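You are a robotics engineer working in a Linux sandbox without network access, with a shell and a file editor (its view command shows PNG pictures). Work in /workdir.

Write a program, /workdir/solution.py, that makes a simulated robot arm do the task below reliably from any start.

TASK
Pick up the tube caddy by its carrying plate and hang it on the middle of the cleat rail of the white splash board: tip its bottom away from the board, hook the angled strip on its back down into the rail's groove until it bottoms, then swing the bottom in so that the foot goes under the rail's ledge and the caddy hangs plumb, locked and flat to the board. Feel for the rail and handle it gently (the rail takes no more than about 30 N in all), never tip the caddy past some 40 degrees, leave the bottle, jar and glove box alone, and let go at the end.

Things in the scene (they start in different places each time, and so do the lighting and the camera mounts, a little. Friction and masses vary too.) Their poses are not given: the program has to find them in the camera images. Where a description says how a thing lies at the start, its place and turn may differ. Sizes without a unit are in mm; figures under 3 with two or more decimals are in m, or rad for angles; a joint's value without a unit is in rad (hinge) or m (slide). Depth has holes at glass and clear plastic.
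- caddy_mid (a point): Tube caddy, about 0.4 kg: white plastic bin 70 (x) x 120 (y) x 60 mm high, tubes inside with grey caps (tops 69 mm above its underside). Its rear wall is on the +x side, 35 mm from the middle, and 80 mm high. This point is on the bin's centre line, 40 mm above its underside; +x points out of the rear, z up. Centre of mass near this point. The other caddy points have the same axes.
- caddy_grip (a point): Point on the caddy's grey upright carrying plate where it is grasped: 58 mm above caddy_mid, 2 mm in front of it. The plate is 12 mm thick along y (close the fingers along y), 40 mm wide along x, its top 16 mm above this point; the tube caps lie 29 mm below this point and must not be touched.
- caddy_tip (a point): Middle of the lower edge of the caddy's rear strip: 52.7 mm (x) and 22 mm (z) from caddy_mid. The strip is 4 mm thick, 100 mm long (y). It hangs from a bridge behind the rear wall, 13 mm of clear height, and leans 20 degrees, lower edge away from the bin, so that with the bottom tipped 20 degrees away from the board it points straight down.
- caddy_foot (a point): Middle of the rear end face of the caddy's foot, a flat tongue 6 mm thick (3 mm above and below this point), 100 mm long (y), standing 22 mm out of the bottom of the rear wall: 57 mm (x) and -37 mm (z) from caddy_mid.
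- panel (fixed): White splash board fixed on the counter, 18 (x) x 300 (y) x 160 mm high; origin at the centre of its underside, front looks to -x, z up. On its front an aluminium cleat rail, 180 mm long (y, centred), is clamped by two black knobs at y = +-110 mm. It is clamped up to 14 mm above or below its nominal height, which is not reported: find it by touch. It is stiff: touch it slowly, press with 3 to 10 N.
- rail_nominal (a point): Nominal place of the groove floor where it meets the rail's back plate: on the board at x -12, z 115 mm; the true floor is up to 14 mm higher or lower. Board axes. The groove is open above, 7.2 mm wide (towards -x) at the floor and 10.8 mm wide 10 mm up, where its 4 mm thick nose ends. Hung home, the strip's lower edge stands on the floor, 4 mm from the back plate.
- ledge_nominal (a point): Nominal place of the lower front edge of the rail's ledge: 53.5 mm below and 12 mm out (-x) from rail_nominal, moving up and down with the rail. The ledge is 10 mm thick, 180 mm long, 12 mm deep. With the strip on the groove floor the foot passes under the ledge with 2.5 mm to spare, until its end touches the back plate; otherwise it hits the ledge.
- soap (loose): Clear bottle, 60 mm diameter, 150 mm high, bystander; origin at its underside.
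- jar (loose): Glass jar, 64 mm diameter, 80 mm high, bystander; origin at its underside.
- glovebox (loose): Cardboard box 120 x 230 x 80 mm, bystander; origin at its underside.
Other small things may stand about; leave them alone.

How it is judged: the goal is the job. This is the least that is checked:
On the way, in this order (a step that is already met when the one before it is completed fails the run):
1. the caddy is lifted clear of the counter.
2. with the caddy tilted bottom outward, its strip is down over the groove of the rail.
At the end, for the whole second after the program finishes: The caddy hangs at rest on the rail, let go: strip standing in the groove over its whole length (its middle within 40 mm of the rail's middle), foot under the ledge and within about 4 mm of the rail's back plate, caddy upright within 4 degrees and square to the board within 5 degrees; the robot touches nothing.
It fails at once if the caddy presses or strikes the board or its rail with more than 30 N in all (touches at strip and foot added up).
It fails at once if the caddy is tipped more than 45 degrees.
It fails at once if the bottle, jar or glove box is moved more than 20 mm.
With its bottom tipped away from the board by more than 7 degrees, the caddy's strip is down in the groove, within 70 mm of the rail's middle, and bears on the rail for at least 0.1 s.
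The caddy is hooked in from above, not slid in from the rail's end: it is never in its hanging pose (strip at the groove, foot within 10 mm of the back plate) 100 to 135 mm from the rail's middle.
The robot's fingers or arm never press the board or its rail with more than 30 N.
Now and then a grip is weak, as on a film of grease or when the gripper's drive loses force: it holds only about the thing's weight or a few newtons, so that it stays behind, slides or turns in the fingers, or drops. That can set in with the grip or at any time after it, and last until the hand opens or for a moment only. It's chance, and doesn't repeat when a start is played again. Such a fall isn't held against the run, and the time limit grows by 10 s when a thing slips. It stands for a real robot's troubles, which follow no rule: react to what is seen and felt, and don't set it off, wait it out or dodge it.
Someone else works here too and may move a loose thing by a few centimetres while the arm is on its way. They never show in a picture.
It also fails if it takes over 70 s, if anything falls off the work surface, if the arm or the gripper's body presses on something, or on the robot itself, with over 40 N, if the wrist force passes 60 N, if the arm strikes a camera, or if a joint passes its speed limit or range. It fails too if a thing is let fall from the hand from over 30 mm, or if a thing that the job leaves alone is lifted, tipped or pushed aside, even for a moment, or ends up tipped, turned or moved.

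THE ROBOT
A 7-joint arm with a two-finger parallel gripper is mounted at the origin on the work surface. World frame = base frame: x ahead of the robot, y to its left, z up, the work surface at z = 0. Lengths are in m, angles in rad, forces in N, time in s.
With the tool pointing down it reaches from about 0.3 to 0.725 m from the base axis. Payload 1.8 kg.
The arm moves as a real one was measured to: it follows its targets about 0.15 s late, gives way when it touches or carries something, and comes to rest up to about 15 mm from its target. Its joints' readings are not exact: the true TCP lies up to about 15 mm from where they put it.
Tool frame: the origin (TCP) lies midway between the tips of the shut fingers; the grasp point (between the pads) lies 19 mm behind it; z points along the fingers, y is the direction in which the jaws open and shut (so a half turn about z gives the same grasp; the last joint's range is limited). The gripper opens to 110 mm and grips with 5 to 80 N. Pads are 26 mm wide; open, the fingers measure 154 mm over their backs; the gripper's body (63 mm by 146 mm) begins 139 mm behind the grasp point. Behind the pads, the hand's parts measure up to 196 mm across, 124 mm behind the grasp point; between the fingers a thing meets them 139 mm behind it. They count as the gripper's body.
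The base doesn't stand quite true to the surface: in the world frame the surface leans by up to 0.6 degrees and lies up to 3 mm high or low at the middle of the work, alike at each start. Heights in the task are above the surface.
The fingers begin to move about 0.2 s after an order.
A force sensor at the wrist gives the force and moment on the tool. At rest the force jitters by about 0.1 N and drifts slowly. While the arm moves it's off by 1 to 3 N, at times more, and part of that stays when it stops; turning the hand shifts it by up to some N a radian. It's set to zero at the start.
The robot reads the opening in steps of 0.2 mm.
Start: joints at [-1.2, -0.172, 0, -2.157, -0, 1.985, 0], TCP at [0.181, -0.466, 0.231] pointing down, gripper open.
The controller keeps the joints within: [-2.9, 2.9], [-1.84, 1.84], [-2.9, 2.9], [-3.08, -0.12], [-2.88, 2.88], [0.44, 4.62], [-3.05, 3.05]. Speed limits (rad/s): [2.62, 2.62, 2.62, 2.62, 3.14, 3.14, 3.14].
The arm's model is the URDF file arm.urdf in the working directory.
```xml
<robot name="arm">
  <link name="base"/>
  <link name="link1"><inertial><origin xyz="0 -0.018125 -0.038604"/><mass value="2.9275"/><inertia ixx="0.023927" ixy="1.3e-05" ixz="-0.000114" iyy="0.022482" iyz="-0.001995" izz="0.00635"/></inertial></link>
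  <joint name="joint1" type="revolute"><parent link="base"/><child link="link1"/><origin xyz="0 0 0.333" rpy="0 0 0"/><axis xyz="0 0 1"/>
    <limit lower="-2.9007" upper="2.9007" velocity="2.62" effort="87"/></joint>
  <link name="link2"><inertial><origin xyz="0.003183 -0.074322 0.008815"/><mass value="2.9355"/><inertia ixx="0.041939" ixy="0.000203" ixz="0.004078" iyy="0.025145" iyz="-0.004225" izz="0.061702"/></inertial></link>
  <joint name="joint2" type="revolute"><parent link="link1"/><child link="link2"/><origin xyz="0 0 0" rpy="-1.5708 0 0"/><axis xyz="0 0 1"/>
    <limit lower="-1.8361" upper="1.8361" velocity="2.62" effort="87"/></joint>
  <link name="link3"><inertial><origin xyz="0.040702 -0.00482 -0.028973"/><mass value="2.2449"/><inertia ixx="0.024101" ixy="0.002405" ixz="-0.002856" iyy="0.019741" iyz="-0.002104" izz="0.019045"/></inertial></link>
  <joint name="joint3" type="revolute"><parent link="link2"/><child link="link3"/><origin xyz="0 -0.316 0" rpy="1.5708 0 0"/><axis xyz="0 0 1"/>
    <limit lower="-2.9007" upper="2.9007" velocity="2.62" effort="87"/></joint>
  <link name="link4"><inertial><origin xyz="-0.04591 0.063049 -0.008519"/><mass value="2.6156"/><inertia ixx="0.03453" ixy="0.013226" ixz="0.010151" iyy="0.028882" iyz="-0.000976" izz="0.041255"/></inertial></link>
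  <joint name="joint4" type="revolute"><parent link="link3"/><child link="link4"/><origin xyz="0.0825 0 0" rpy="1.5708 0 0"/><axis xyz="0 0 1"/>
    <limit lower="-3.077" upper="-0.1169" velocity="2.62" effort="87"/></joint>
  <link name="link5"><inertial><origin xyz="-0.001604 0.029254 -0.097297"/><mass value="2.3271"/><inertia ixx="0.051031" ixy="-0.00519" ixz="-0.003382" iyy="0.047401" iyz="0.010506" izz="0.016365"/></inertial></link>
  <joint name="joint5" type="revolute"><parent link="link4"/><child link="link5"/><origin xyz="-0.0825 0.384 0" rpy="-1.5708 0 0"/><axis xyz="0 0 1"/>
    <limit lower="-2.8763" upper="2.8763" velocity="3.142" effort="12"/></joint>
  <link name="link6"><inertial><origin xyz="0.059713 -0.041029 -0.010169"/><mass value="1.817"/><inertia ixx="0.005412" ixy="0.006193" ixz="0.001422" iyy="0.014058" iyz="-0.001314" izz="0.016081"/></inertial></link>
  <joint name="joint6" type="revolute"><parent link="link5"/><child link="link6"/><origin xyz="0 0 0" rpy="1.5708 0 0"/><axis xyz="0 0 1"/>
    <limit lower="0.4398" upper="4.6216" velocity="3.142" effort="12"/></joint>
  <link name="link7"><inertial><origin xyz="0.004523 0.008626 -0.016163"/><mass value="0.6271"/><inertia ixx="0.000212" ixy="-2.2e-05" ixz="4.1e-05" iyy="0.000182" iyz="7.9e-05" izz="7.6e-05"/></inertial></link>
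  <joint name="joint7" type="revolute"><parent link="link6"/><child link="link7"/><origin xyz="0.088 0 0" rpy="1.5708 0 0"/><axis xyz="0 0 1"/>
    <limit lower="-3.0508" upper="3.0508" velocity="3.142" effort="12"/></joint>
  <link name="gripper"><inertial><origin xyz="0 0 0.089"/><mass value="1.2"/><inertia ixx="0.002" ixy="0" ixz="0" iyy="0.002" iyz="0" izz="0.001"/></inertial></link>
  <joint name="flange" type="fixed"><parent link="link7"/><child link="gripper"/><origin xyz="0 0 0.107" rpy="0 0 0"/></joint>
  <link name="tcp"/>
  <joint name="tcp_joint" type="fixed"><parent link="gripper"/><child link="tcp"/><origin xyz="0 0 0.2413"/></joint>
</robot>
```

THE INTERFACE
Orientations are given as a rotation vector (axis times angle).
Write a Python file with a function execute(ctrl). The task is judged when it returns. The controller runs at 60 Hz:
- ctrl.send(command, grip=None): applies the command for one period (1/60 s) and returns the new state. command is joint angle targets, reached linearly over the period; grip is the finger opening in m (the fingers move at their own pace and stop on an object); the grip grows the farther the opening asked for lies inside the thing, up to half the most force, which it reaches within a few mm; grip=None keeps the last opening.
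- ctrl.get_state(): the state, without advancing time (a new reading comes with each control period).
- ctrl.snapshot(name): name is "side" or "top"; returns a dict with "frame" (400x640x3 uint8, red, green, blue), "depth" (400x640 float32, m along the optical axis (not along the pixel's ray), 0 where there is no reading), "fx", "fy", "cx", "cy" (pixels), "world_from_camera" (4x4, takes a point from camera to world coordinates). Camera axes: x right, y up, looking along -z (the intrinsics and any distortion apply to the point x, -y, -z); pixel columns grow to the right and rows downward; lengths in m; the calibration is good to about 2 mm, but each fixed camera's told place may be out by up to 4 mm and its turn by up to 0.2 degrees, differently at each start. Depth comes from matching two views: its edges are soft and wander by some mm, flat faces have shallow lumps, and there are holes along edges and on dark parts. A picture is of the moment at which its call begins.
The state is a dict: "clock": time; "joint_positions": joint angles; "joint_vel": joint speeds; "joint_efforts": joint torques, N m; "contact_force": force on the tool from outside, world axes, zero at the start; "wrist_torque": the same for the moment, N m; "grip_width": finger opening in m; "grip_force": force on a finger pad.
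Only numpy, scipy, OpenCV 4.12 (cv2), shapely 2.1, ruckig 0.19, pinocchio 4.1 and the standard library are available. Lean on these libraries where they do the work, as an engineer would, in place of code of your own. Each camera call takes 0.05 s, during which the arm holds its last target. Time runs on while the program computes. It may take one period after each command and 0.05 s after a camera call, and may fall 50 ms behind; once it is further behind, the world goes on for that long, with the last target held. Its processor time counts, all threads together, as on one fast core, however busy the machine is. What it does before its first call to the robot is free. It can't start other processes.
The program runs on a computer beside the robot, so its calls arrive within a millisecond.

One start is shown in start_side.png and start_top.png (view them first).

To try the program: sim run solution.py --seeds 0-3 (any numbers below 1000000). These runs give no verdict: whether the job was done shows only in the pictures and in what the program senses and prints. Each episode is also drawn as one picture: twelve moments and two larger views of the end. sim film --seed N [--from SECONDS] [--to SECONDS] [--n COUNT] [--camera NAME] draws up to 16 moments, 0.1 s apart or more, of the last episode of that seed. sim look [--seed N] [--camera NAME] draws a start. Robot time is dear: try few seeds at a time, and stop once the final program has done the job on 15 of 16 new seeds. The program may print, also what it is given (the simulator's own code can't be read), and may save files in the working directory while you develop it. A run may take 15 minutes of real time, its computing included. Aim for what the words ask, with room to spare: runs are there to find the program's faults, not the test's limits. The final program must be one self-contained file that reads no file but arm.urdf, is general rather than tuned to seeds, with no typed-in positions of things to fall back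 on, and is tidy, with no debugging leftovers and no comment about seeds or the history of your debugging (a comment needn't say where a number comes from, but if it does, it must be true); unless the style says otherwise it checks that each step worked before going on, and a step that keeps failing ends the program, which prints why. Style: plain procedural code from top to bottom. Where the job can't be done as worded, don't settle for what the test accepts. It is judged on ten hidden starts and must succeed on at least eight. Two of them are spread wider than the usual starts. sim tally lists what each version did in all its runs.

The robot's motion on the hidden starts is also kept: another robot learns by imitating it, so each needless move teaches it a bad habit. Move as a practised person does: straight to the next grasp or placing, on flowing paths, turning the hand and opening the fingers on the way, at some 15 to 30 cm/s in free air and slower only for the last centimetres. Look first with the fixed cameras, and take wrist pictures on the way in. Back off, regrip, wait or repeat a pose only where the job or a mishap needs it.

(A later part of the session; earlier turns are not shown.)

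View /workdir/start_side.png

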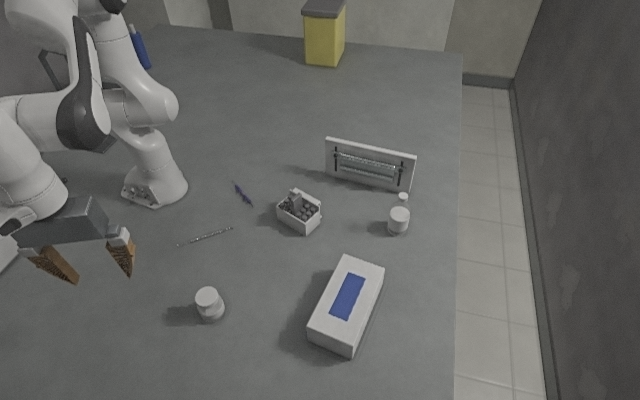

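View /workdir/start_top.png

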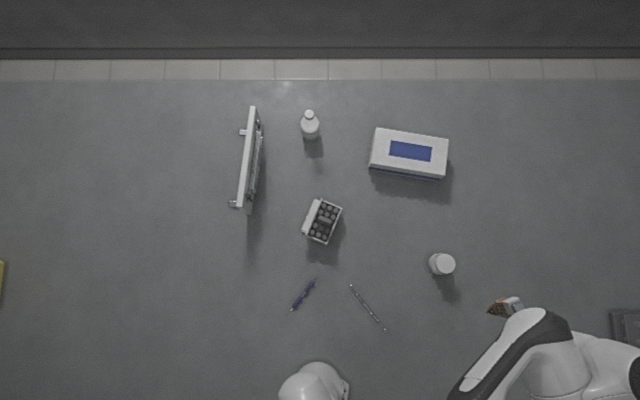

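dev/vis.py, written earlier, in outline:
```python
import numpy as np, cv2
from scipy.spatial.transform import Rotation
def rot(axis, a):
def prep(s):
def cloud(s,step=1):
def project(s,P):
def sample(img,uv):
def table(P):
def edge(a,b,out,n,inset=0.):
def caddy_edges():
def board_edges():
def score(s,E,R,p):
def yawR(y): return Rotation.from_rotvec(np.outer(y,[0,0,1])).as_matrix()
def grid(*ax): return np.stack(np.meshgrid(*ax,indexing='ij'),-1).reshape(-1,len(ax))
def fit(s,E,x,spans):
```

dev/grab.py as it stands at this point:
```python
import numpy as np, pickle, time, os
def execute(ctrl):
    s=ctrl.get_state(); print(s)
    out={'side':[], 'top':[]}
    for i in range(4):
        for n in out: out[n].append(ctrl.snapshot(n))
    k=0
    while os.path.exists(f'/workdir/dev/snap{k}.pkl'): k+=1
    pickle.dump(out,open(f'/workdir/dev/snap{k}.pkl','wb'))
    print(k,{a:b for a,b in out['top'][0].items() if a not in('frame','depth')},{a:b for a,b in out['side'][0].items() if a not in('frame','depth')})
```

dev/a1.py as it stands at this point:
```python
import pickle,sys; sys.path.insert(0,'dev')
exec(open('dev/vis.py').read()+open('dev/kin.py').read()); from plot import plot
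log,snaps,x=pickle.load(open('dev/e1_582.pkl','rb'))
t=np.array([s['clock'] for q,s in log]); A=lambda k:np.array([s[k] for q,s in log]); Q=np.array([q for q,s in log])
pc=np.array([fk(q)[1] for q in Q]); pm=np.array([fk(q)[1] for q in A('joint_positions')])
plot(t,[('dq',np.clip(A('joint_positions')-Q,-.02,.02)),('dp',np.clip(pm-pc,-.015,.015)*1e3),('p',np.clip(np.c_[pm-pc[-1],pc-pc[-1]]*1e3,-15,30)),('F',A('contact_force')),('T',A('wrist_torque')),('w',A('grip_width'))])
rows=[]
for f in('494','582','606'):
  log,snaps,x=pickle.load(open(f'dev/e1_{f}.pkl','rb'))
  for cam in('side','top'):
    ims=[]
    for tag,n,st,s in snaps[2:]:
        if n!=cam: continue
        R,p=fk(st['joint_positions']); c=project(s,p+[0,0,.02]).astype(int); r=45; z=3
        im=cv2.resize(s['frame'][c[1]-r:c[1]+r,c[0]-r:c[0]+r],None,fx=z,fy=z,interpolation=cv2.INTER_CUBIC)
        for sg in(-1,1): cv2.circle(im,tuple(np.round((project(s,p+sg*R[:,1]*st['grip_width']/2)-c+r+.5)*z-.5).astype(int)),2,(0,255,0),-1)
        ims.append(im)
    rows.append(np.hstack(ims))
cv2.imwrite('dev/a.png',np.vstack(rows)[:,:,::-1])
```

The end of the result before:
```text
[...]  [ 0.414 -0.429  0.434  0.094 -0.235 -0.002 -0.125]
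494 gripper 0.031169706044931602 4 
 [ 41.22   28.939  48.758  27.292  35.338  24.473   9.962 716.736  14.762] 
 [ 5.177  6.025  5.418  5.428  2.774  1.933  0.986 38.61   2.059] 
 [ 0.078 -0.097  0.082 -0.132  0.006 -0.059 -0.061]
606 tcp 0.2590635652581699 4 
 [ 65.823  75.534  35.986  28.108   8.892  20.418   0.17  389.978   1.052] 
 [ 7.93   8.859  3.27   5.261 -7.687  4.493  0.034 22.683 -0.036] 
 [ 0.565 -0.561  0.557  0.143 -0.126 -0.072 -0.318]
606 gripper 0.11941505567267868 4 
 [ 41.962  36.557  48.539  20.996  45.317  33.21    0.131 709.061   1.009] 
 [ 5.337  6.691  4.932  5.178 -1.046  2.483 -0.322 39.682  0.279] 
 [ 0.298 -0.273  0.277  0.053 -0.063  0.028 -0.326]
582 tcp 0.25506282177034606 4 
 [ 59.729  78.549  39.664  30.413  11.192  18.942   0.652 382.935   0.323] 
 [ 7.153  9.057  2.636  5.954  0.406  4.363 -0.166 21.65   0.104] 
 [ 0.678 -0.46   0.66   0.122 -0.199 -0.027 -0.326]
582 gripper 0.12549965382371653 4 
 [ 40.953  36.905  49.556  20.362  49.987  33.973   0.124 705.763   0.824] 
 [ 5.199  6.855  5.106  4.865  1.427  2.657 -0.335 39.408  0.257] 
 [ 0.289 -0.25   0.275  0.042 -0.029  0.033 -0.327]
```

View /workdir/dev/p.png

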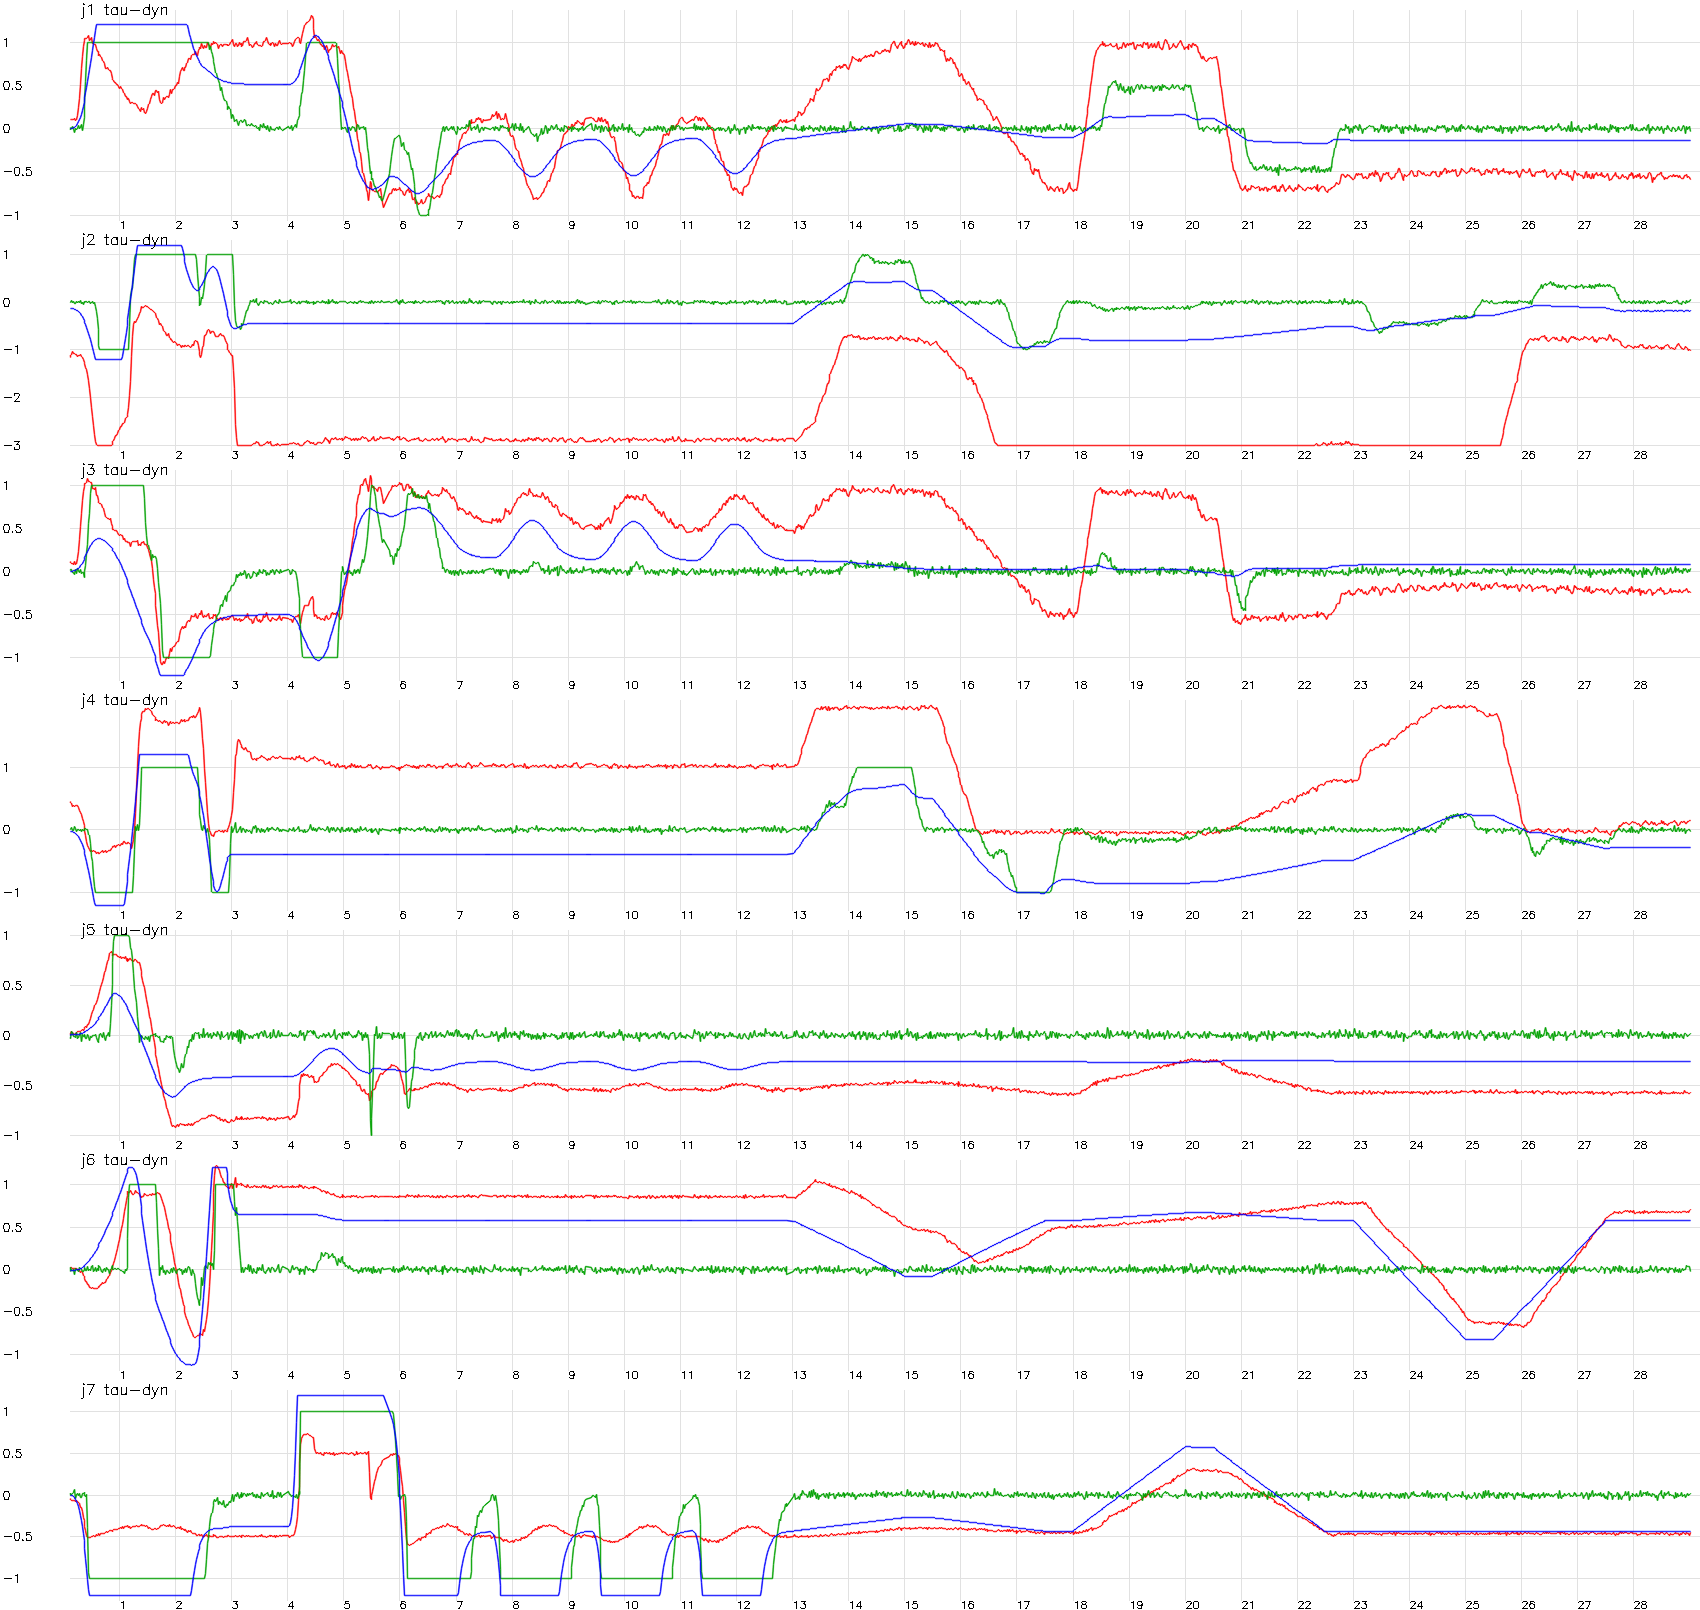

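```bash
cd /workdir; cat > dev/v5.py <<'E'
import pickle,sys,time; sys.path.insert(0,'dev')
from vis import *
ims=[]
for k in range(8):
    d=pickle.load(open(f'dev/snap{k}.pkl','rb'))
    cad,b=coarse(d['top'][0])
    if np.sin(b[3])<0: b=(*b[:3],b[3]+np.pi)
    s=prep(d['side'][0]); y,sb=fit(s,BOARD,[b[1],b[2],0,b[3]],[(.03,15,.08,7),(.006,7,.02,5)]+FINE[1:])
    zz,yy=np.mgrid[175:-5:-.4,160:-160:-.4]
    P=np.stack([yy*0-12,yy,zz],-1)*MM@rot('z',y[3]).T+y[:3]
    f=np.mean([x['frame'] for x in d['side']],0).astype(np.float32)
    im=cv2.remap(f,project(s,P).astype(np.float32),None,cv2.INTER_CUBIC); im=np.clip(im/np.median(im)*130,0,255).astype(np.uint8)
    for z in range(0,170,10): cv2.line(im,(395,int((175-z)/.4)),(405,int((175-z)/.4)),(255,0,0)); cv2.putText(im,str(z),(408,int((175-z)/.4)+4),0,.35,(255,0,0))
    ims.append(im)
cv2.imwrite('dev/a.png',np.vstack([np.hstack(ims[i:i+2]) for i in range(0,8,2)])[:,:,::-1])
exec(open('dev/kin.py').read())
rows=[]
log,snaps,x=pickle.load(open(f'dev/e1_494.pkl','rb'))
ims=[];im2=[];im3=[]
for tag,n,st,s in [snaps[i] for i in (2,4,8,14)]:
    R,p=fk(st['joint_positions']); c=project(s,p+[0,0,.12]).astype(int); r=56; z=4
    cr=lambda a,i:cv2.resize(a[c[1]-r:c[1]+r,c[0]-r:c[0]+r],None,fx=z,fy=z,interpolation=i)
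    im=cr(s['frame'],2)
    for P in grid([-.0315,.0315],[-.073,.073],[-.158,-.23]): cv2.circle(im,tuple(np.round((project(s,p+R@P)-c+r+.5)*z-.5).astype(int)),2,(0,255,0),-1)
    ims.append(im[:,:,::-1]); D=cr(s['depth'],0); h=cv2.applyColorMap(np.clip((D-.85)/.35*255,0,255).astype(np.uint8),cv2.COLORMAP_TURBO); h[D==0]=0; im2.append(h)
    f=s['frame'].astype(np.float32); o=(f[...,0]-f[...,2])/(f[...,0]+f[...,2]+10); im3.append(cv2.cvtColor(cr(np.clip(o*600,0,255).astype(np.uint8),0),8))
cv2.imwrite('dev/b.png',np.vstack([np.hstack(i) for i in(ims,im2,im3)]))
E
python3 dev/v5.py
```

View /workdir/dev/a.png

View /workdir/dev/b.png

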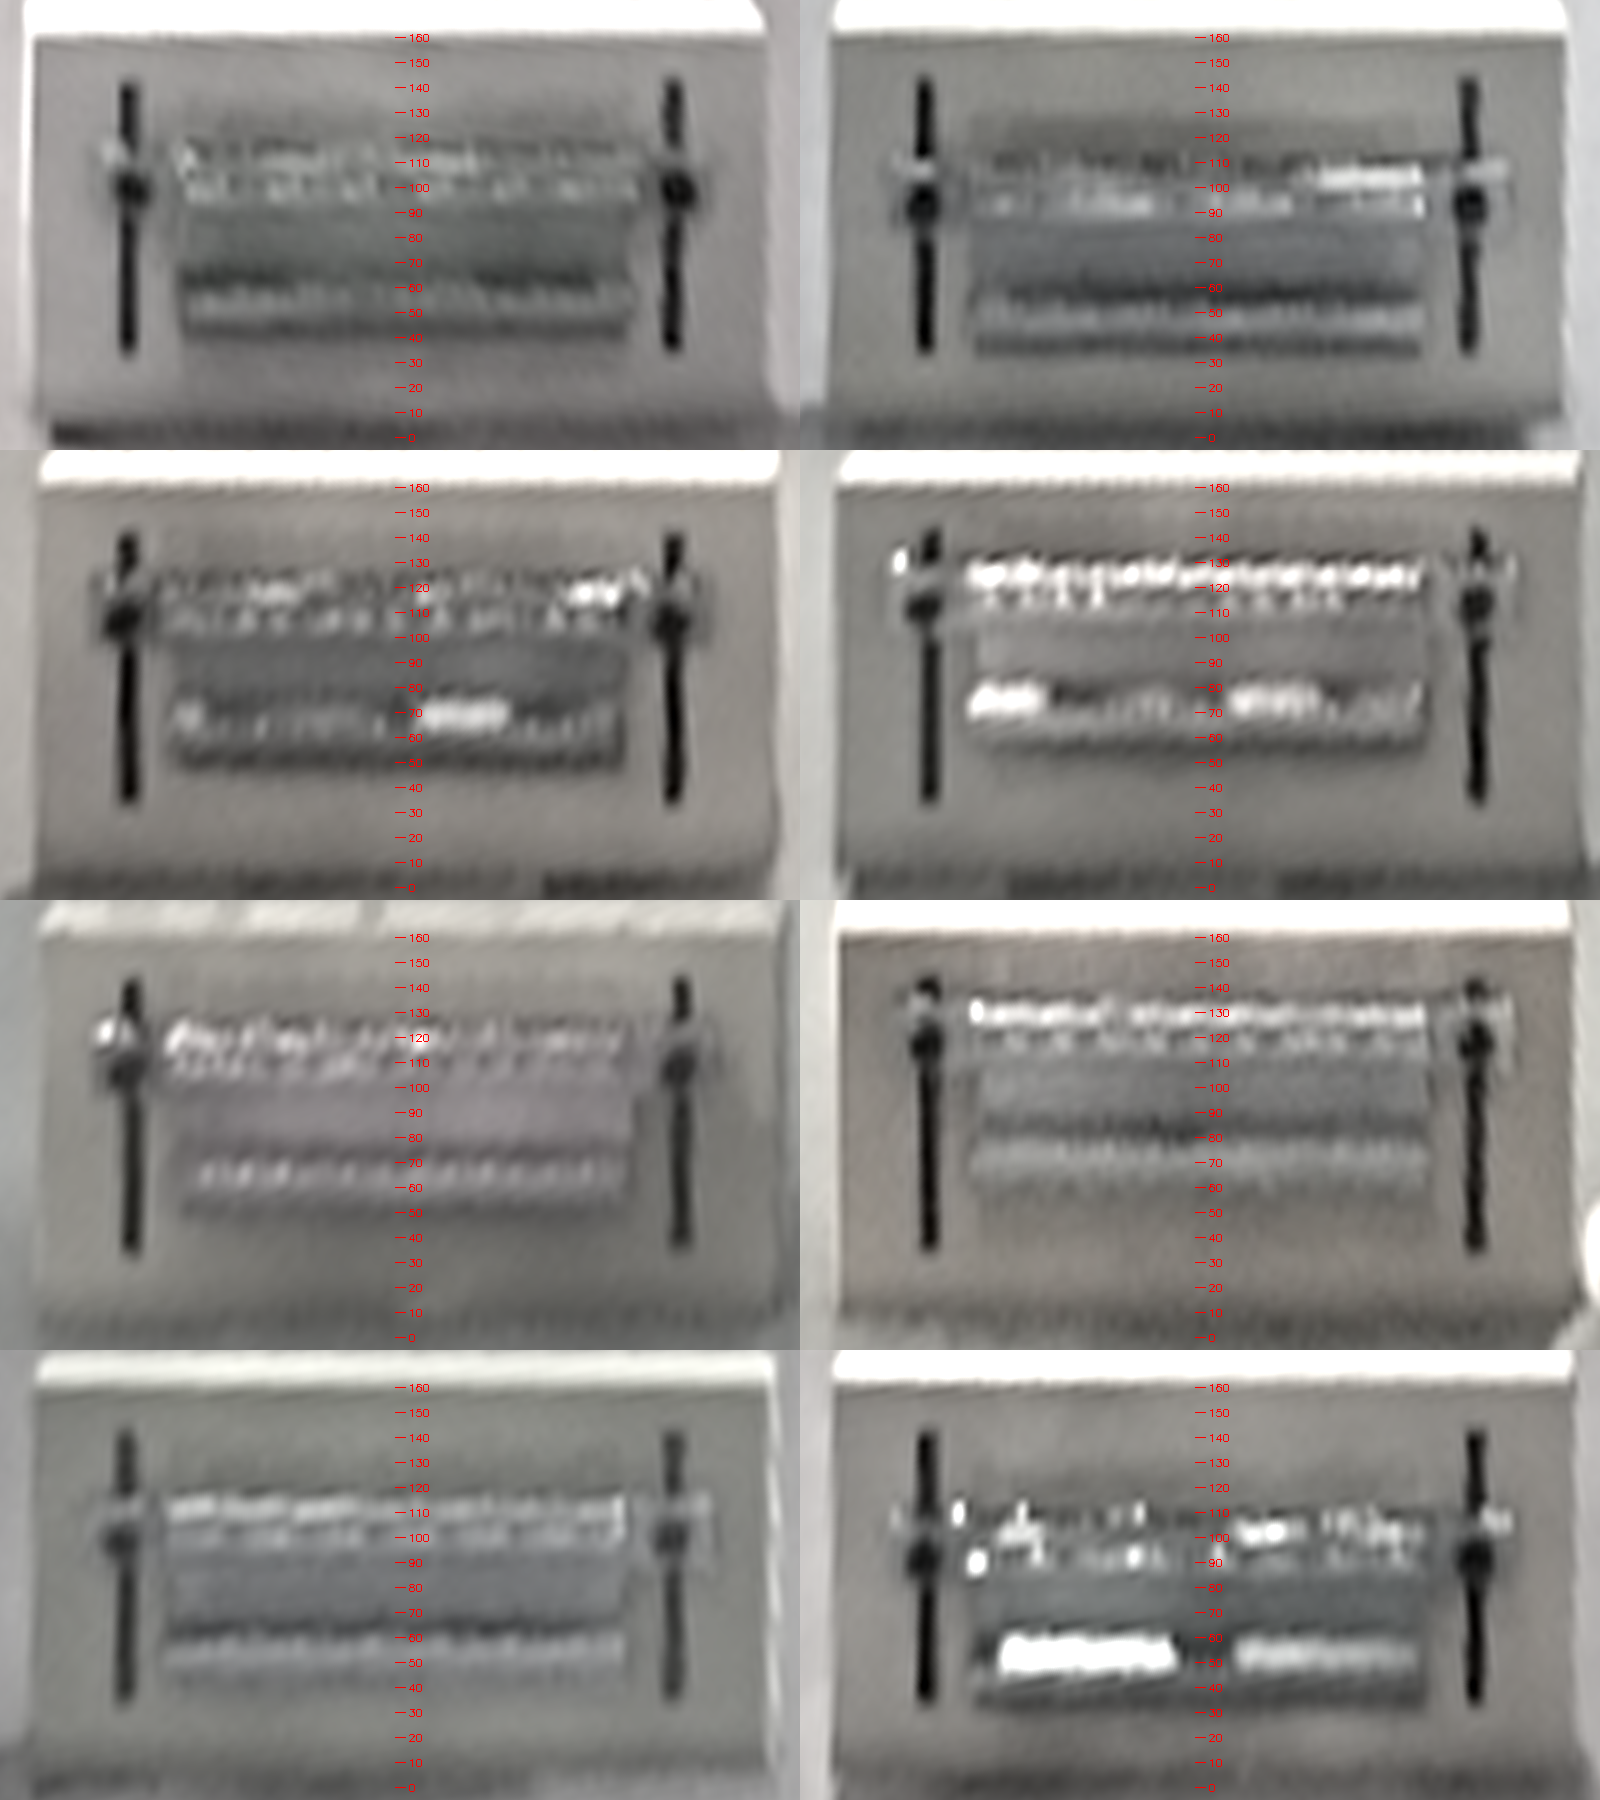

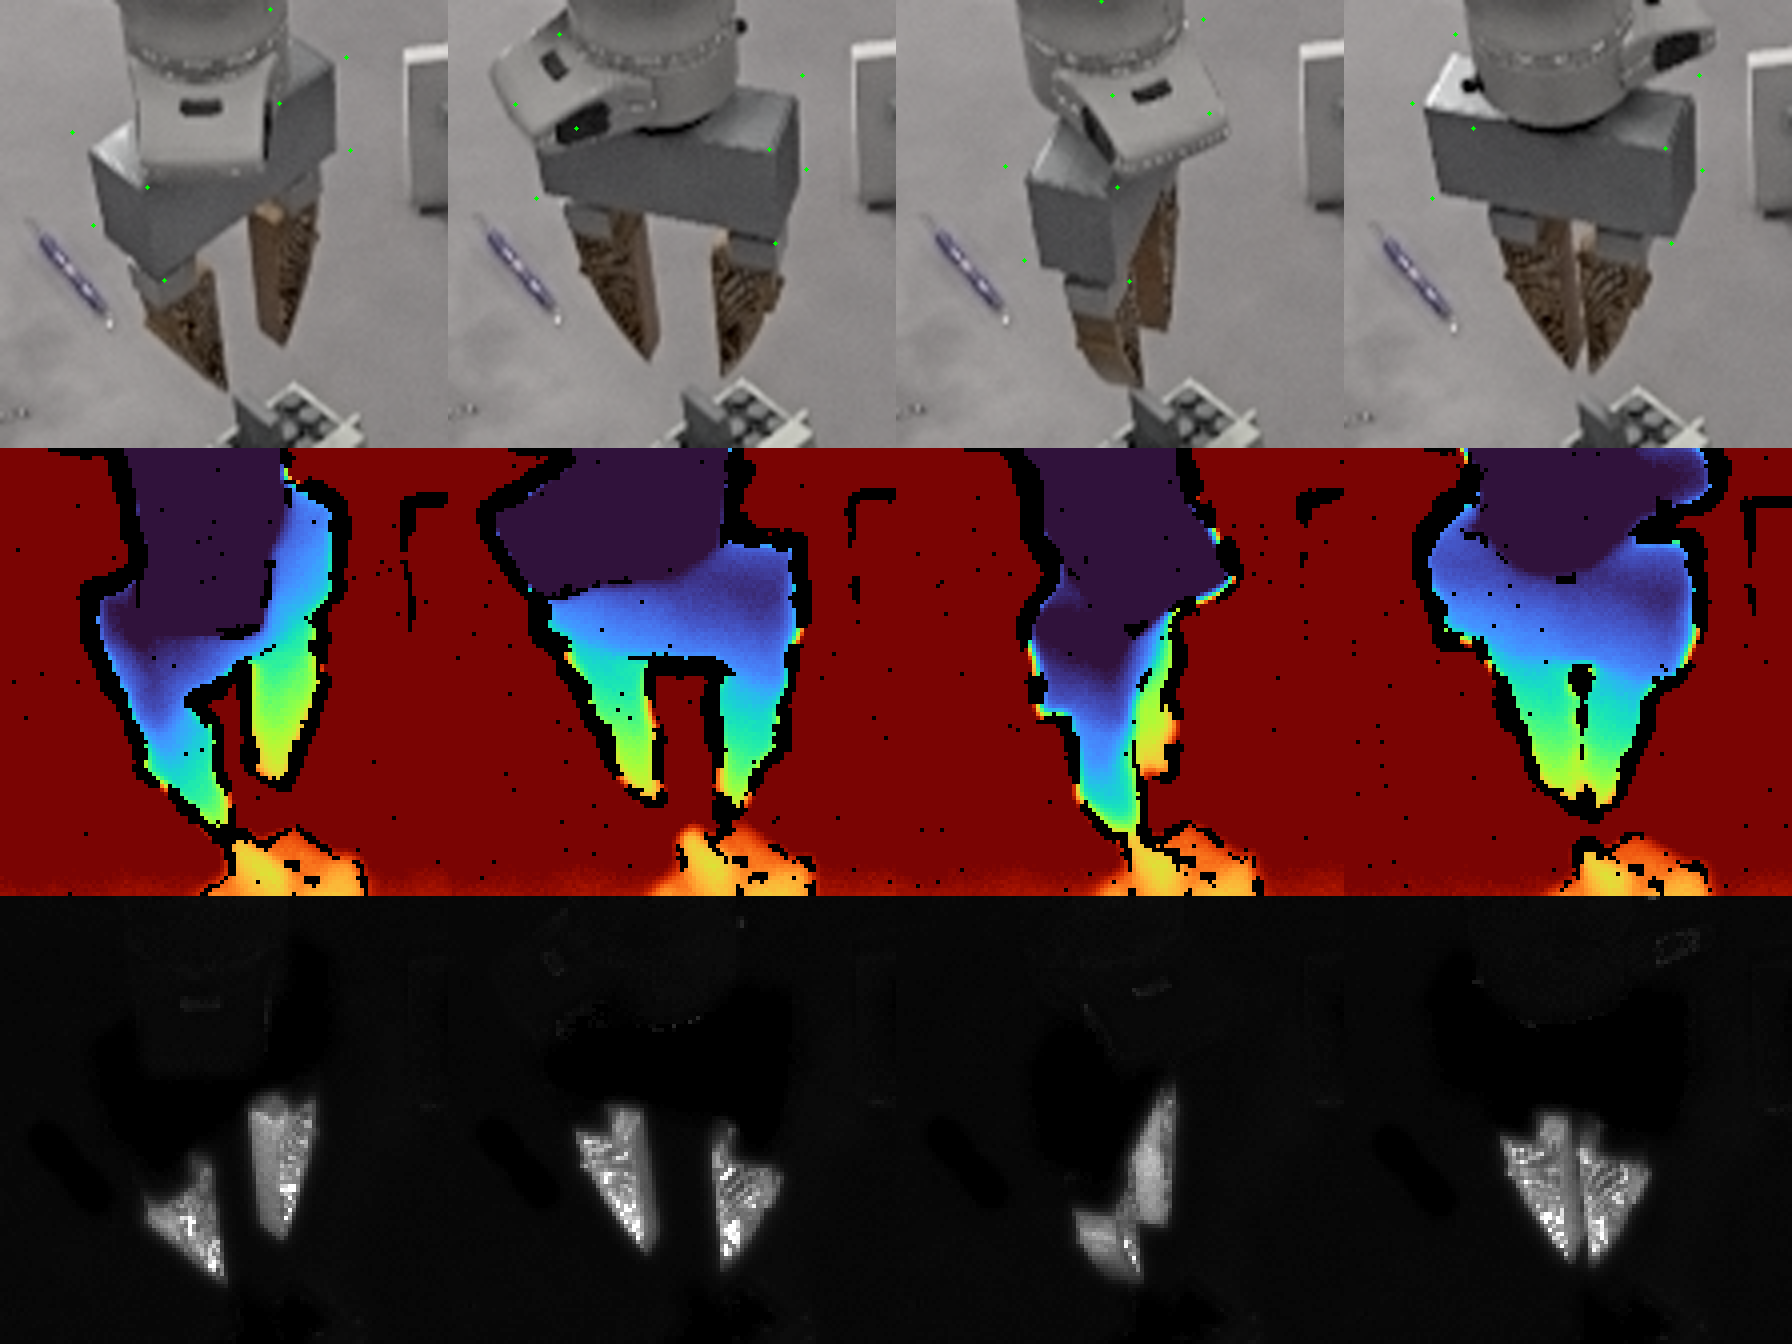

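```bash
cd /workdir; cat > dev/v6.py <<'E'
import pickle,sys,time; sys.path.insert(0,'dev')
exec(open('dev/vis.py').read()+open('dev/kin.py').read())
import shapely
from scipy.optimize import minimize
np.set_printoptions(suppress=True,precision=1,linewidth=200)
def outline(s,R,p,w,prof):
    hull=lambda sg,pr:shapely.MultiPoint(project(s,p+np.array([(x*hx,sg*(w/2/MM+y),-z) for z,t,hx in pr for y in(0,t) for x in(-1,1)])*MM@R.T)).convex_hull
    full=hull(1,prof)|hull(-1,prof); low=(hull(1,prof[:3])|hull(-1,prof[:3]))
    top=(hull(1,prof[-2:])|hull(-1,prof[-2:]))
    ring=shapely.get_coordinates(shapely.line_interpolate_point(full.boundary,np.linspace(0,1,160),normalized=True))
    tan=np.roll(ring,-1,0)-np.roll(ring,1,0); n=np.c_[tan[:,1],-tan[:,0]]; n/=np.linalg.norm(n,axis=1)[:,None]+1e-9
    n[shapely.contains_xy(full,*(ring+.5*n).T)]*=-1
    keep=shapely.contains_xy(low.buffer(.3),*ring.T)&~shapely.contains_xy(full,*(ring+2*n).T)
    return np.stack([ring-n,ring+n],1)[keep]
def orange(s):
    f=s['frame'].astype(np.float32); return np.clip((f[...,0]-f[...,2])/(f[...,0]+f[...,2]+10),0,.25)*4
def shift(s,E):
    d=np.zeros(2)
    for r,n in((8,17),(1,11)):
        D=d+grid(*[np.linspace(-r,r,n)]*2); g=sample(s['or'],E.reshape(1,-1,2)+D[:,None]).reshape(len(D),-1,2); sc=(g[...,0]-g[...,1]).mean(1); d=D[sc.argmax()]
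    return d,sc.max()
data=[]
for f in('494','582','606'):
    log,snaps,x=pickle.load(open(f'dev/e1_{f}.pkl','rb'))
    for tag,n,st,s in snaps[2::2]:
        s['or']=orange(s); data.append((f,s,*fk(st['joint_positions']),st['grip_width']))
mk=lambda v:[(0,v[0],v[4]),(30,v[1],v[5]),(65,v[2],v[6]),(95,v[3],v[6])]
def cost(v): return -np.mean([shift(s,outline(s,R,p,w,mk(v)))[1] for f,s,R,p,w in data])
v=np.array([2,16,29,38,11,13,13.])
for it in range(3):
    for i in range(7):
        c=[(cost(v+np.eye(7)[i]*d),d) for d in(-3,-1.5,-.7,0,.7,1.5,3)]; v[i]+=min(c)[1]
    print(v,min(c))
ims=[]
for f,s,R,p,w in data:
    E=outline(s,R,p,w,mk(v)); d,sc=shift(s,E)
    T=s['world_from_camera']; z=-(p-T[:3,3])@T[:3,2]; off=T[:3,:3]@[d[0]*z/s['fx'],-d[1]*z/s['fy'],0]
    P=cloud(s); c=table(P[::7]); k=T[2,3]/(T[2,3]-c@[*p[:2],1]); P=T[:3,3]+(P-T[:3,3])*k
    ray=(p-T[:3,3])/np.linalg.norm(p-T[:3,3]); L=(P-p-off)@R; L=L[np.linalg.norm(L-[0,0,-.18],axis=1)<.12]
    res=[]
    for a in np.arange(-.025,.025,.0005):
        M=L-a*ray@R; sd=np.maximum(abs(M[:,0])-.0315,abs(M[:,1])-.073); ok=(M[:,2]<-.163)&(M[:,2]>-.2)
        res.append((np.exp(-(sd[ok]/.004)**2).sum(),a))
    print(f,d,round(sc,2),off*1e3,round((k-1)*1e3,1),np.round(max(res)[0]),round(max(res)[1]*1e3,1),(off+max(res)[1]*ray)*1e3)
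    c=project(s,p+[0,0,.05]).astype(int); r=33;z=4
    im=cv2.resize(s['frame'][c[1]-r:c[1]+r,c[0]-r:c[0]+r],None,fx=z,fy=z,interpolation=2)
    for q in (E.mean(1)+d-c+r+.5)*z-.5: cv2.circle(im,tuple(np.round(q).astype(int)),1,(0,255,0),-1)
    ims.append(im)
cv2.imwrite('dev/a.png',np.vstack([np.hstack(ims[i:i+7]) for i in(0,7,14)])[:,:,::-1])
E
python3 dev/v6.py
```

View /workdir/dev/a.png

```text
[ 2.  16.7 26.  39.5 11.  12.3 10. ] (np.float32(-0.490422), -3)
[ 3.5 18.2 26.7 42.5 11.  12.3  7. ] (np.float32(-0.49912617), -3)
[ 3.5 18.2 29.7 44.  11.  12.3  5.5] (np.float32(-0.501582), -1.5)
494 [-1.2 -1.4] 0.52 [-3.7  1.9  2.6] -6.1 347.0 8.5 [-6.   7.  -3.8]
494 [-1. -1.] 0.48 [-3.   1.2  1.9] -6.0 416.0 14.5 [-7. 10. -9.]
494 [-1.2 -1. ] 0.49 [-3.5  1.1  1.9] -6.2 402.0 9.5 [-6.1  6.9 -5.2]
494 [-1.  -0.8] 0.41 [-2.9  0.9  1.5] -6.1 239.0 6.0 [-4.6  4.5 -3. ]
494 [-1.2 -0.4] 0.41 [-3.3 -0.   0.8] -6.1 162.0 4.0 [-4.4  2.4 -2.2]
494 [-1.2 -1.2] 0.5 [-3.6  1.5  2.2] -6.1 434.0 13.5 [-7.3  9.6 -7.9]
494 [-1.2 -1.2] 0.52 [-3.6  1.5  2.2] -6.3 473.0 14.0 [-7.4 10.  -8.2]
582 [-2.2 -1.6] 0.55 [-6.5  1.4  2.9] 3.5 173.0 24.5 [-11.1  17.4 -15. ]
582 [-2.  -1.4] 0.52 [-5.9  1.2  2.5] 3.5 468.0 15.0 [-8.7 11.  -8.5]
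582 [-2.  -1.6] 0.56 [-6.   1.5  2.9] 3.5 414.0 11.5 [-8.2  9.  -5.5]
582 [-2.2 -1.6] 0.46 [-6.5  1.4  2.9] 3.3 234.0 5.5 [-7.6  5.  -1.1]
582 [-2.  -1.4] 0.53 [-5.9  1.2  2.5] 3.3 140.0 1.0 [-6.1  1.8  1.8]
582 [-2.2 -1.4] 0.55 [-6.4  1.   2.5] 3.5 391.0 16.5 [-9.5 11.8 -9.6]
582 [-2.2 -1.4] 0.6 [-6.4  1.   2.5] 3.4 384.0 16.5 [-9.5 11.8 -9.5]
606 [ 0.2 -2. ] 0.55 [-0.5  3.8  3.4] -9.3 189.0 24.5 [ -4.7  17.8 -16.3]
606 [ 0.4 -1.4] 0.51 [0.3 2.9 2.3] -9.3 388.0 20.0 [ -3.1  14.2 -13.8]
606 [ 0.2 -1.8] 0.54 [-0.4  3.5  3. ] -9.2 397.0 15.0 [-3. 12. -9.]
606 [ 0.8 -4.6] 0.33 [-0.4  9.   7.7] -9.3 175.0 -5.5 [ 0.5  5.9 12.1]
606 [ 0.4 -1.8] 0.49 [0.  3.6 3. ] -9.3 165.0 9.5 [-1.5  9.  -4.6]
606 [ 0.4 -1.8] 0.52 [0.  3.6 3. ] -9.2 465.0 17.0 [ -2.8  13.3 -10.6]
606 [ 0.4 -1.6] 0.5 [0.2 3.2 2.7] -9.5 468.0 17.5 [ -2.8  13.2 -11.4]
```

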